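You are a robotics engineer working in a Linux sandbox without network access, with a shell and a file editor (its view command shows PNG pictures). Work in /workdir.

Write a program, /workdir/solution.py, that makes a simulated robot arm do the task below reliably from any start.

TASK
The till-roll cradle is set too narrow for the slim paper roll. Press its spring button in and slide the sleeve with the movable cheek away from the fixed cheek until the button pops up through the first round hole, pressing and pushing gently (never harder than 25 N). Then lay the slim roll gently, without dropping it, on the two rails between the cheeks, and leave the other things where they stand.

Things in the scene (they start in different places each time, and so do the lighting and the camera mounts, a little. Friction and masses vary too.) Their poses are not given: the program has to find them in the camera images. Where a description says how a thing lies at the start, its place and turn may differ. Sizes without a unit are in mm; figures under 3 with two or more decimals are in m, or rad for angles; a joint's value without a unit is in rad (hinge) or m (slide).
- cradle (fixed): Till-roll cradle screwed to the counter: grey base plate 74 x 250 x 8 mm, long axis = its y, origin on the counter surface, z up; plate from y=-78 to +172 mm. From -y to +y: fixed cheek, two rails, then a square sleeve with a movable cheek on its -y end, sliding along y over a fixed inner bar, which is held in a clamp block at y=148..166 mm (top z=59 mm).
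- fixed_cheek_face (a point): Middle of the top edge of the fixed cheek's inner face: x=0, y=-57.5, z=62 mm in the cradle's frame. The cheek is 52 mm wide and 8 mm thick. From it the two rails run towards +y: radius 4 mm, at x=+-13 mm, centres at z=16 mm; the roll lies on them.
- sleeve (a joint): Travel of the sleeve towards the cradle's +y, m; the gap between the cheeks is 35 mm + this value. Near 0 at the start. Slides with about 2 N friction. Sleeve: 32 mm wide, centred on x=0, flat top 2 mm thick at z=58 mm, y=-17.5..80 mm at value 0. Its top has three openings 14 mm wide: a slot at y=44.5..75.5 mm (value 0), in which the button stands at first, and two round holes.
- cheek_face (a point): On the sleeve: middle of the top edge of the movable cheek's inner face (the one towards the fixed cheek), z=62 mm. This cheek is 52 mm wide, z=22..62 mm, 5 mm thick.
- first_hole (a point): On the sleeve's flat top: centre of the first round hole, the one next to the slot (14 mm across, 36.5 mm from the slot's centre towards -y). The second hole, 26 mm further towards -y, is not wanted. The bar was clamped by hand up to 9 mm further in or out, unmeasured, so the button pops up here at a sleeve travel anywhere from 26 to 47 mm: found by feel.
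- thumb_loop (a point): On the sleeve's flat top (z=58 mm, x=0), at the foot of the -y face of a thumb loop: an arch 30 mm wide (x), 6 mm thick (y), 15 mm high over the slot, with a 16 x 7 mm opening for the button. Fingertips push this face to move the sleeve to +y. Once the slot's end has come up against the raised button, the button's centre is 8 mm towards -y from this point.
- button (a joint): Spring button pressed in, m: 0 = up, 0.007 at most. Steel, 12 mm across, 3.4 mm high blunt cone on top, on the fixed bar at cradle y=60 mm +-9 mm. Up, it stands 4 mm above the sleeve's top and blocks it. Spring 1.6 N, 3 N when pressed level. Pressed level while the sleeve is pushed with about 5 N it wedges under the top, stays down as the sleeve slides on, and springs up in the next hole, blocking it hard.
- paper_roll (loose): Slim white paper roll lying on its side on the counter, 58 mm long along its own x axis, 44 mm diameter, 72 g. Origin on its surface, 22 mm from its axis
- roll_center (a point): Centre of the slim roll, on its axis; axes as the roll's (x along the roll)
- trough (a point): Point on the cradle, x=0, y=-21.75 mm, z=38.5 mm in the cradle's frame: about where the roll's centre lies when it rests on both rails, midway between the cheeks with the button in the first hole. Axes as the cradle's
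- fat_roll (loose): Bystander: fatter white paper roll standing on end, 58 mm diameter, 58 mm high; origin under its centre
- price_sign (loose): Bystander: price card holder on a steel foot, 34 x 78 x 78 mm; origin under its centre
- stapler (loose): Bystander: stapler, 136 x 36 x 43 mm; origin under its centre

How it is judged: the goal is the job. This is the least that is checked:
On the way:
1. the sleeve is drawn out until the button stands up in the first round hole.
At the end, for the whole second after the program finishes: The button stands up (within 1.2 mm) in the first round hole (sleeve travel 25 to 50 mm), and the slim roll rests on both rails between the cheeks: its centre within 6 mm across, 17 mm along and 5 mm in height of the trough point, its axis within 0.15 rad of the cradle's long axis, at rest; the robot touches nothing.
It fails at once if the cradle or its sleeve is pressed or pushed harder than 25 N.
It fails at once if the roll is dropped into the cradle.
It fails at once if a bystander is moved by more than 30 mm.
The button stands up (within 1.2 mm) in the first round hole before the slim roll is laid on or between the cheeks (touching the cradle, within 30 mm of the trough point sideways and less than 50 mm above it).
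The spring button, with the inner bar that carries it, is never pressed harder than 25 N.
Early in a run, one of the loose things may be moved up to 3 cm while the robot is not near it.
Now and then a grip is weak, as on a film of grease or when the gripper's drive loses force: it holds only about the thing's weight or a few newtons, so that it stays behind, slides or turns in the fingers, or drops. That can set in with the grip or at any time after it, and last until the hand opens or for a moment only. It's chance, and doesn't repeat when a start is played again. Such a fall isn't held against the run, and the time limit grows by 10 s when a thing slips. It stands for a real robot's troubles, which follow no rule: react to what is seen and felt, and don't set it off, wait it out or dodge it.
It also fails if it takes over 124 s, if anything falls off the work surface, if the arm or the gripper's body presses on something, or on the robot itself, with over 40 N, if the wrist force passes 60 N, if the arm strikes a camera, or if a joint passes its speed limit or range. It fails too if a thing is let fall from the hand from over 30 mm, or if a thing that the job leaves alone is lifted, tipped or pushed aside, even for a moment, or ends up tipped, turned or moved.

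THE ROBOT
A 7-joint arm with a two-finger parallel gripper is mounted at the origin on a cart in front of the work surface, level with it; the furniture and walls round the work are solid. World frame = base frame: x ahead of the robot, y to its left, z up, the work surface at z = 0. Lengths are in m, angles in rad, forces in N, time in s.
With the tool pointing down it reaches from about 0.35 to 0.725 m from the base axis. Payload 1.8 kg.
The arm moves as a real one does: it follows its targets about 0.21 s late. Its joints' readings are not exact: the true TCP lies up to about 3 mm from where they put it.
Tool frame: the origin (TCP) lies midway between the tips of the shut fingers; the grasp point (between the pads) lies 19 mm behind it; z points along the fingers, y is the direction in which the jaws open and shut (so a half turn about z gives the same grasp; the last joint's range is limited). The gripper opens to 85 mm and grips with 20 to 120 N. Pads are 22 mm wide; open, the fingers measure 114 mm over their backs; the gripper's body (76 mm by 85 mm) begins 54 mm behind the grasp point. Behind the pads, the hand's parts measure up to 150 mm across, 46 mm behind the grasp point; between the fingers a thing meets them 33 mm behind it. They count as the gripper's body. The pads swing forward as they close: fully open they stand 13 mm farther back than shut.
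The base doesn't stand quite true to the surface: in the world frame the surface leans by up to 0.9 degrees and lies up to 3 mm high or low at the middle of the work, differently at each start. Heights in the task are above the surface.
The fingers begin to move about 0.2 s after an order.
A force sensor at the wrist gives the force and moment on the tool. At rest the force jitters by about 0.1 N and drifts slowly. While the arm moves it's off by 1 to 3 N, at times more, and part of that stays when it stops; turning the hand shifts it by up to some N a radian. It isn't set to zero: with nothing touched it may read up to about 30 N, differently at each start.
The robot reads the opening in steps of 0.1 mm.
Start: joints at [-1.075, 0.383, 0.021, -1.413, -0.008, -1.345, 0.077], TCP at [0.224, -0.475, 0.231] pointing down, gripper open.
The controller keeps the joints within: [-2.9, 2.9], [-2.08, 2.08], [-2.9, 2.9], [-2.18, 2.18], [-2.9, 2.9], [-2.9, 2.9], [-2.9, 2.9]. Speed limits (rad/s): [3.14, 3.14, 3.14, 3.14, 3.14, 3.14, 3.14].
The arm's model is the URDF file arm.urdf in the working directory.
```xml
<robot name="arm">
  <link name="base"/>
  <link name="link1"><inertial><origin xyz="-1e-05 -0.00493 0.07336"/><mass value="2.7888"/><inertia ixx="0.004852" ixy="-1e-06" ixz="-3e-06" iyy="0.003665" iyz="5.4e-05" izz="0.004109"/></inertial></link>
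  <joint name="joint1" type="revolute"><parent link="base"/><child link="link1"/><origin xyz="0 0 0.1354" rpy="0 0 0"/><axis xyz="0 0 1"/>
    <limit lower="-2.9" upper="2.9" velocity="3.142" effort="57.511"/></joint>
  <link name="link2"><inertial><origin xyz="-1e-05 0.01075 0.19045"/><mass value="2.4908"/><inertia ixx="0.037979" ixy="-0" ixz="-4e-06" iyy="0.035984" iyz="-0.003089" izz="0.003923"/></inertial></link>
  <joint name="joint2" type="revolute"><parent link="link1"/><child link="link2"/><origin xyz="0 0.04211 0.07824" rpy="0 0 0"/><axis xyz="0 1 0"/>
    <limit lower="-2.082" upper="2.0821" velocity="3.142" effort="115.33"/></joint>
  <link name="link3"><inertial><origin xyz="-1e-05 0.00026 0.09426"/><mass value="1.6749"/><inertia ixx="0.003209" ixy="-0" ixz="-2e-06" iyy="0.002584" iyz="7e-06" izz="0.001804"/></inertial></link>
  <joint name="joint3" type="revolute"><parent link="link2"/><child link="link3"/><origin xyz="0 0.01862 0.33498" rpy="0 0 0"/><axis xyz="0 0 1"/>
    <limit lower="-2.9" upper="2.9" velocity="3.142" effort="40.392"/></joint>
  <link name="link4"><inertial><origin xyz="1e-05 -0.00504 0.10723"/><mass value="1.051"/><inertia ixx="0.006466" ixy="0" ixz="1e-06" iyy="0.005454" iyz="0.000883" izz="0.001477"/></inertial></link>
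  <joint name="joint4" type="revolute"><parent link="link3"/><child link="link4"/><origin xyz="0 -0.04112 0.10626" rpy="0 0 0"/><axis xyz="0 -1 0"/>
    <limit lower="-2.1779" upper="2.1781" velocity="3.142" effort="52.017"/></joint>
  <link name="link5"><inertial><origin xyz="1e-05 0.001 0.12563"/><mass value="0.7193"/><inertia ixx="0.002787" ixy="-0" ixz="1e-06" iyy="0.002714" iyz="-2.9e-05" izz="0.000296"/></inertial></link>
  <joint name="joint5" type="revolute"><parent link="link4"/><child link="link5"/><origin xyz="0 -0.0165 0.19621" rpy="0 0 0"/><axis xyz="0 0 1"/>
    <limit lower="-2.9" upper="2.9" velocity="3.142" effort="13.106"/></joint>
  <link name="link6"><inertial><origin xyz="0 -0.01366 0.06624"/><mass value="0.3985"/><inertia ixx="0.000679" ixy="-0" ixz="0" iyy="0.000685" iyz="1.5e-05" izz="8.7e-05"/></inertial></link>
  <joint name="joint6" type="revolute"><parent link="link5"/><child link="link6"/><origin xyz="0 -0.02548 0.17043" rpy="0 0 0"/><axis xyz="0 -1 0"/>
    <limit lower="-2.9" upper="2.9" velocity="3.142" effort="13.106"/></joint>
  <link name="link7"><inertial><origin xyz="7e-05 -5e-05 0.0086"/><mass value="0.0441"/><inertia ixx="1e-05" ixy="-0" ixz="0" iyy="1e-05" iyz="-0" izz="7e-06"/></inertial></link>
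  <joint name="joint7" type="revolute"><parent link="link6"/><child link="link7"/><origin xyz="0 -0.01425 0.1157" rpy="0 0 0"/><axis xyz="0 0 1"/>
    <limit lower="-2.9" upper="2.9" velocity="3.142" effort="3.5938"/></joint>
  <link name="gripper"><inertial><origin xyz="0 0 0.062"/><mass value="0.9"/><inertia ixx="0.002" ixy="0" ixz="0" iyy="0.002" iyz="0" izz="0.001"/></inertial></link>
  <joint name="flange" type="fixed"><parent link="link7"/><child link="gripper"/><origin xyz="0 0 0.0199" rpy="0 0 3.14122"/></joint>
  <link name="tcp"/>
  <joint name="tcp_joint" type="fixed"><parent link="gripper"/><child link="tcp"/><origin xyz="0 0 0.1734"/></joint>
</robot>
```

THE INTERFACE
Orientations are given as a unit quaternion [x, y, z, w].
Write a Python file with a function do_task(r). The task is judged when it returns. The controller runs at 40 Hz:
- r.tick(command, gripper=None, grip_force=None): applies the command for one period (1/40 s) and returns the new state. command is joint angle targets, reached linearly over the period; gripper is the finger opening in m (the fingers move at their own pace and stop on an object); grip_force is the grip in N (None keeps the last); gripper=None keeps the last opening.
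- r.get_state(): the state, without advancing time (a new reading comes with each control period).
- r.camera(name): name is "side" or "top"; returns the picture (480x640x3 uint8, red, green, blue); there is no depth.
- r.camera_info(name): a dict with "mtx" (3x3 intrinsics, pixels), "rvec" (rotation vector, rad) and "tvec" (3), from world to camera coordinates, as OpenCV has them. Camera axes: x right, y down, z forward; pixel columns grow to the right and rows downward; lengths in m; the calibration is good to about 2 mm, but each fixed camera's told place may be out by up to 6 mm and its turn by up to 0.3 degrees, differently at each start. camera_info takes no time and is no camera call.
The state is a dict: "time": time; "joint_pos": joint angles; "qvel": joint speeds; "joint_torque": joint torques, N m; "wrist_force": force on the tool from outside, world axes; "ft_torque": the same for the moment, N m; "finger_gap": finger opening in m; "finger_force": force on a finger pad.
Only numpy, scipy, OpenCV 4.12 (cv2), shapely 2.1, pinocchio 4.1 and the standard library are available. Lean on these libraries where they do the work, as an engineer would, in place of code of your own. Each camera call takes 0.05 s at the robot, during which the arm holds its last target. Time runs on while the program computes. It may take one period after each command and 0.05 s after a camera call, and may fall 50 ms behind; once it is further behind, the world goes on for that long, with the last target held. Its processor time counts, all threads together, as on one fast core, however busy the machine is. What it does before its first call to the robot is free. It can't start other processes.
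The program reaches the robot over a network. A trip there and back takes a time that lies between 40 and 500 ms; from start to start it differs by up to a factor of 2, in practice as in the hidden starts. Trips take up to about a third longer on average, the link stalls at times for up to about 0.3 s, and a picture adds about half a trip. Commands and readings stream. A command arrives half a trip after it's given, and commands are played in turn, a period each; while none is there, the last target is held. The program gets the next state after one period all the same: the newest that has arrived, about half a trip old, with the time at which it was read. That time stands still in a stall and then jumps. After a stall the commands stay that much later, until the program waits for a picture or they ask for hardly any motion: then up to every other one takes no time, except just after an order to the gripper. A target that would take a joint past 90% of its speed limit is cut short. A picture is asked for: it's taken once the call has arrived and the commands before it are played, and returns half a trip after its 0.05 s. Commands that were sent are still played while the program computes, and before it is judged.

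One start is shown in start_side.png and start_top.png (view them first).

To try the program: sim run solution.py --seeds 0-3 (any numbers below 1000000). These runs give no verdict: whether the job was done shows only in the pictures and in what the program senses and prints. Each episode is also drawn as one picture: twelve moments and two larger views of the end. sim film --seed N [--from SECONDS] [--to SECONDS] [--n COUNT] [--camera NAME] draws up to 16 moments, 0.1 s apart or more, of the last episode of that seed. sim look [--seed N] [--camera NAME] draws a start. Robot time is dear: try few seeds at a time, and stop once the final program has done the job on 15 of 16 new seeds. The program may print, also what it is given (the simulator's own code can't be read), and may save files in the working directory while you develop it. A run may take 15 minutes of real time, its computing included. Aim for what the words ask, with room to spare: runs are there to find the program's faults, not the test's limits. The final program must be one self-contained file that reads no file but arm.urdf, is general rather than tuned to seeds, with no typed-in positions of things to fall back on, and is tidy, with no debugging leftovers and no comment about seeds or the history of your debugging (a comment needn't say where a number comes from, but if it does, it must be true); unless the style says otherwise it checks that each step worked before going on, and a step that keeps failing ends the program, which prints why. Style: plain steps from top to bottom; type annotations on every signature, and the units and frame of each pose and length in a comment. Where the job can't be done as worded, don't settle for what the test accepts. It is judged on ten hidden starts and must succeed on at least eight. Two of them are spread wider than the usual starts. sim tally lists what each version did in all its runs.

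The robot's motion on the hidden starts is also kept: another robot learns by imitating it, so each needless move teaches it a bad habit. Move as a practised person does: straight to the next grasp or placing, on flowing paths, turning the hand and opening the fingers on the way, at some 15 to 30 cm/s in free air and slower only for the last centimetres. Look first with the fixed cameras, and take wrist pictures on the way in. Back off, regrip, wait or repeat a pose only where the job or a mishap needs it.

View /workdir/start_side.png

View /workdir/start_top.png

```bash
cd /workdir; ls -la; sim --help; cat arm.urdf | head -50; nproc; python -V
```

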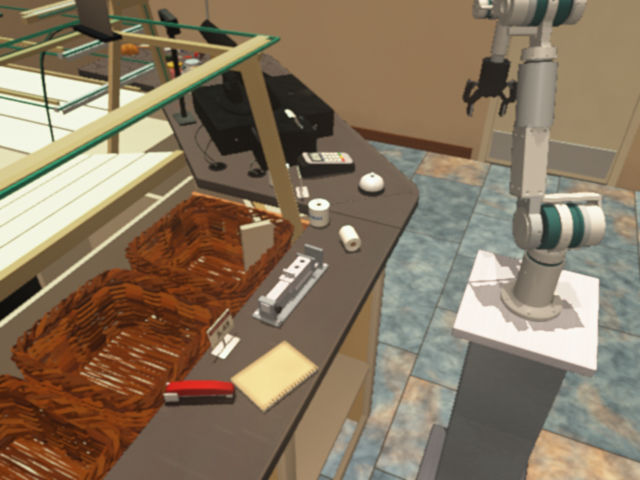

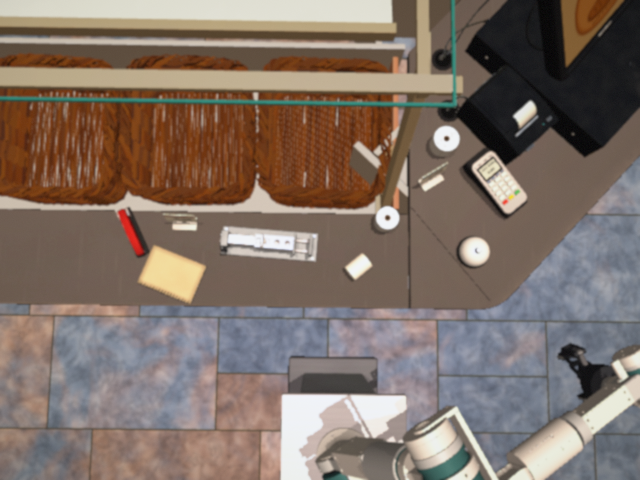

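```text
total 820
drwxr-xr-x  3 agent agent   4096 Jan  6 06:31 .
drwxr-xr-x 23 root  root    4096 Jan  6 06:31 ..
-rw-r--r--  1 agent agent   3451 Jan  1  1970 arm.urdf
drwxr-xr-x  2 agent agent   4096 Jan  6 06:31 pics
-rw-r--r--  1 agent agent 422831 Jan  1  1970 start_side.png
-rw-r--r--  1 agent agent 395984 Jan  1  1970 start_top.png
usage: sim [-h] {run,look,film,tally} ...

positional arguments:
  {run,look,film,tally}

options:
  -h, --help            show this help message and exit
<robot name="arm">
  <link name="base"/>
  <link name="link1"><inertial><origin xyz="-1e-05 -0.00493 0.07336"/><mass value="2.7888"/><inertia ixx="0.004852" ixy="-1e-06" ixz="-3e-06" iyy="0.003665" iyz="5.4e-05" izz="0.004109"/></inertial></link>
  <joint name="joint1" type="revolute"><parent link="base"/><child link="link1"/><origin xyz="0 0 0.1354" rpy="0 0 0"/><axis xyz="0 0 1"/>
    <limit lower="-2.9" upper="2.9" velocity="3.142" effort="57.511"/></joint>
  <link name="link2"><inertial><origin xyz="-1e-05 0.01075 0.19045"/><mass value="2.4908"/><inertia ixx="0.037979" ixy="-0" ixz="-4e-06" iyy="0.035984" iyz="-0.003089" izz="0.003923"/></inertial></link>
  <joint name="joint2" type="revolute"><parent link="link1"/><child link="link2"/><origin xyz="0 0.04211 0.07824" rpy="0 0 0"/><axis xyz="0 1 0"/>
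    <limit lower="-2.082" upper="2.0821" velocity="3.142" effort="115.33"/></joint>
  <link name="link3"><inertial><origin xyz="-1e-05 0.00026 0.09426"/><mass value="1.6749"/><inertia ixx="0.003209" ixy="-0" ixz="-2e-06" iyy="0.002584" iyz="7e-06" izz="0.001804"/></inertial></link>
  <joint name="joint3" type="revolute"><parent link="link2"/><child link="link3"/><origin xyz="0 0.01862 0.33498" rpy="0 0 0"/><axis xyz="0 0 1"/>
    <limit lower="-2.9" upper="2.9" velocity="3.142" effort="40.392"/></joint>
  <link name="link4"><inertial><origin xyz="1e-05 -0.00504 0.10723"/><mass value="1.051"/><inertia ixx="0.006466" ixy="0" ixz="1e-06" iyy="0.005454" iyz="0.000883" izz="0.001477"/></inertial></link>
  <joint name="joint4" type="revolute"><parent link="link3"/><child link="link4"/><origin xyz="0 -0.04112 0.10626" rpy="0 0 0"/><axis xyz="0 -1 0"/>
    <limit lower="-2.1779" upper="2.1781" velocity="3.142" effort="52.017"/></joint>
  <link name="link5"><inertial><origin xyz="1e-05 0.001 0.12563"/><mass value="0.7193"/><inertia ixx="0.002787" ixy="-0" ixz="1e-06" iyy="0.002714" iyz="-2.9e-05" izz="0.000296"/></inertial></link>
  <joint name="joint5" type="revolute"><parent link="link4"/><child link="link5"/><origin xyz="0 -0.0165 0.19621" rpy="0 0 0"/><axis xyz="0 0 1"/>
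    <limit lower="-2.9" upper="2.9" velocity="3.142" effort="13.106"/></joint>
  <link name="link6"><inertial><origin xyz="0 -0.01366 0.06624"/><mass value="0.3985"/><inertia ixx="0.000679" ixy="-0" ixz="0" iyy="0.000685" iyz="1.5e-05" izz="8.7e-05"/></inertial></link>
  <joint name="joint6" type="revolute"><parent link="link5"/><child link="link6"/><origin xyz="0 -0.02548 0.17043" rpy="0 0 0"/><axis xyz="0 -1 0"/>
    <limit lower="-2.9" upper="2.9" velocity="3.142" effort="13.106"/></joint>
  <link name="link7"><inertial><origin xyz="7e-05 -5e-05 0.0086"/><mass value="0.0441"/><inertia ixx="1e-05" ixy="-0" ixz="0" iyy="1e-05" iyz="-0" izz="7e-06"/></inertial></link>
  <joint name="joint7" type="revolute"><parent link="link6"/><child link="link7"/><origin xyz="0 -0.01425 0.1157" rpy="0 0 0"/><axis xyz="0 0 1"/>
    <limit lower="-2.9" upper="2.9" velocity="3.142" effort="3.5938"/></joint>
  <link name="gripper"><inertial><origin xyz="0 0 0.062"/><mass value="0.9"/><inertia ixx="0.002" ixy="0" ixz="0" iyy="0.002" iyz="0" izz="0.001"/></inertial></link>
  <joint name="flange" type="fixed"><parent link="link7"/><child link="gripper"/><origin xyz="0 0 0.0199" rpy="0 0 3.14122"/></joint>
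  <link name="tcp"/>
  <joint name="tcp_joint" type="fixed"><parent link="gripper"/><child link="tcp"/><origin xyz="0 0 0.1734"/></joint>
</robot>4
Python 3.13.15
```

```bash
cd /workdir; for c in run look film tally; do sim $c --help; done; ls pics; sim look --seed 1; sim look --seed 2 --camera top; ls pics
```

```text
usage: sim run [-h] [--seeds SEEDS] [--film] program

positional arguments:
  program

options:
  -h, --help     show this help message and exit
  --seeds SEEDS
  --film
usage: sim look [-h] [--seed SEED] [--camera CAMERA]

options:
  -h, --help       show this help message and exit
  --seed SEED
  --camera CAMERA
usage: sim film [-h] [--seed SEED] [--from START] [--to STOP] [--n N]
                [--camera CAMERA]

options:
  -h, --help       show this help message and exit
  --seed SEED
  --from START
  --to STOP
  --n N
  --camera CAMERA
usage: sim tally [-h] [program]

positional arguments:
  program

options:
  -h, --help  show this help message and exit
picture: /workdir/pics/look_1.png
picture: /workdir/pics/look_2.png
look_1.png
look_2.png
```

View /workdir/pics/look_1.png

View /workdir/pics/look_2.png

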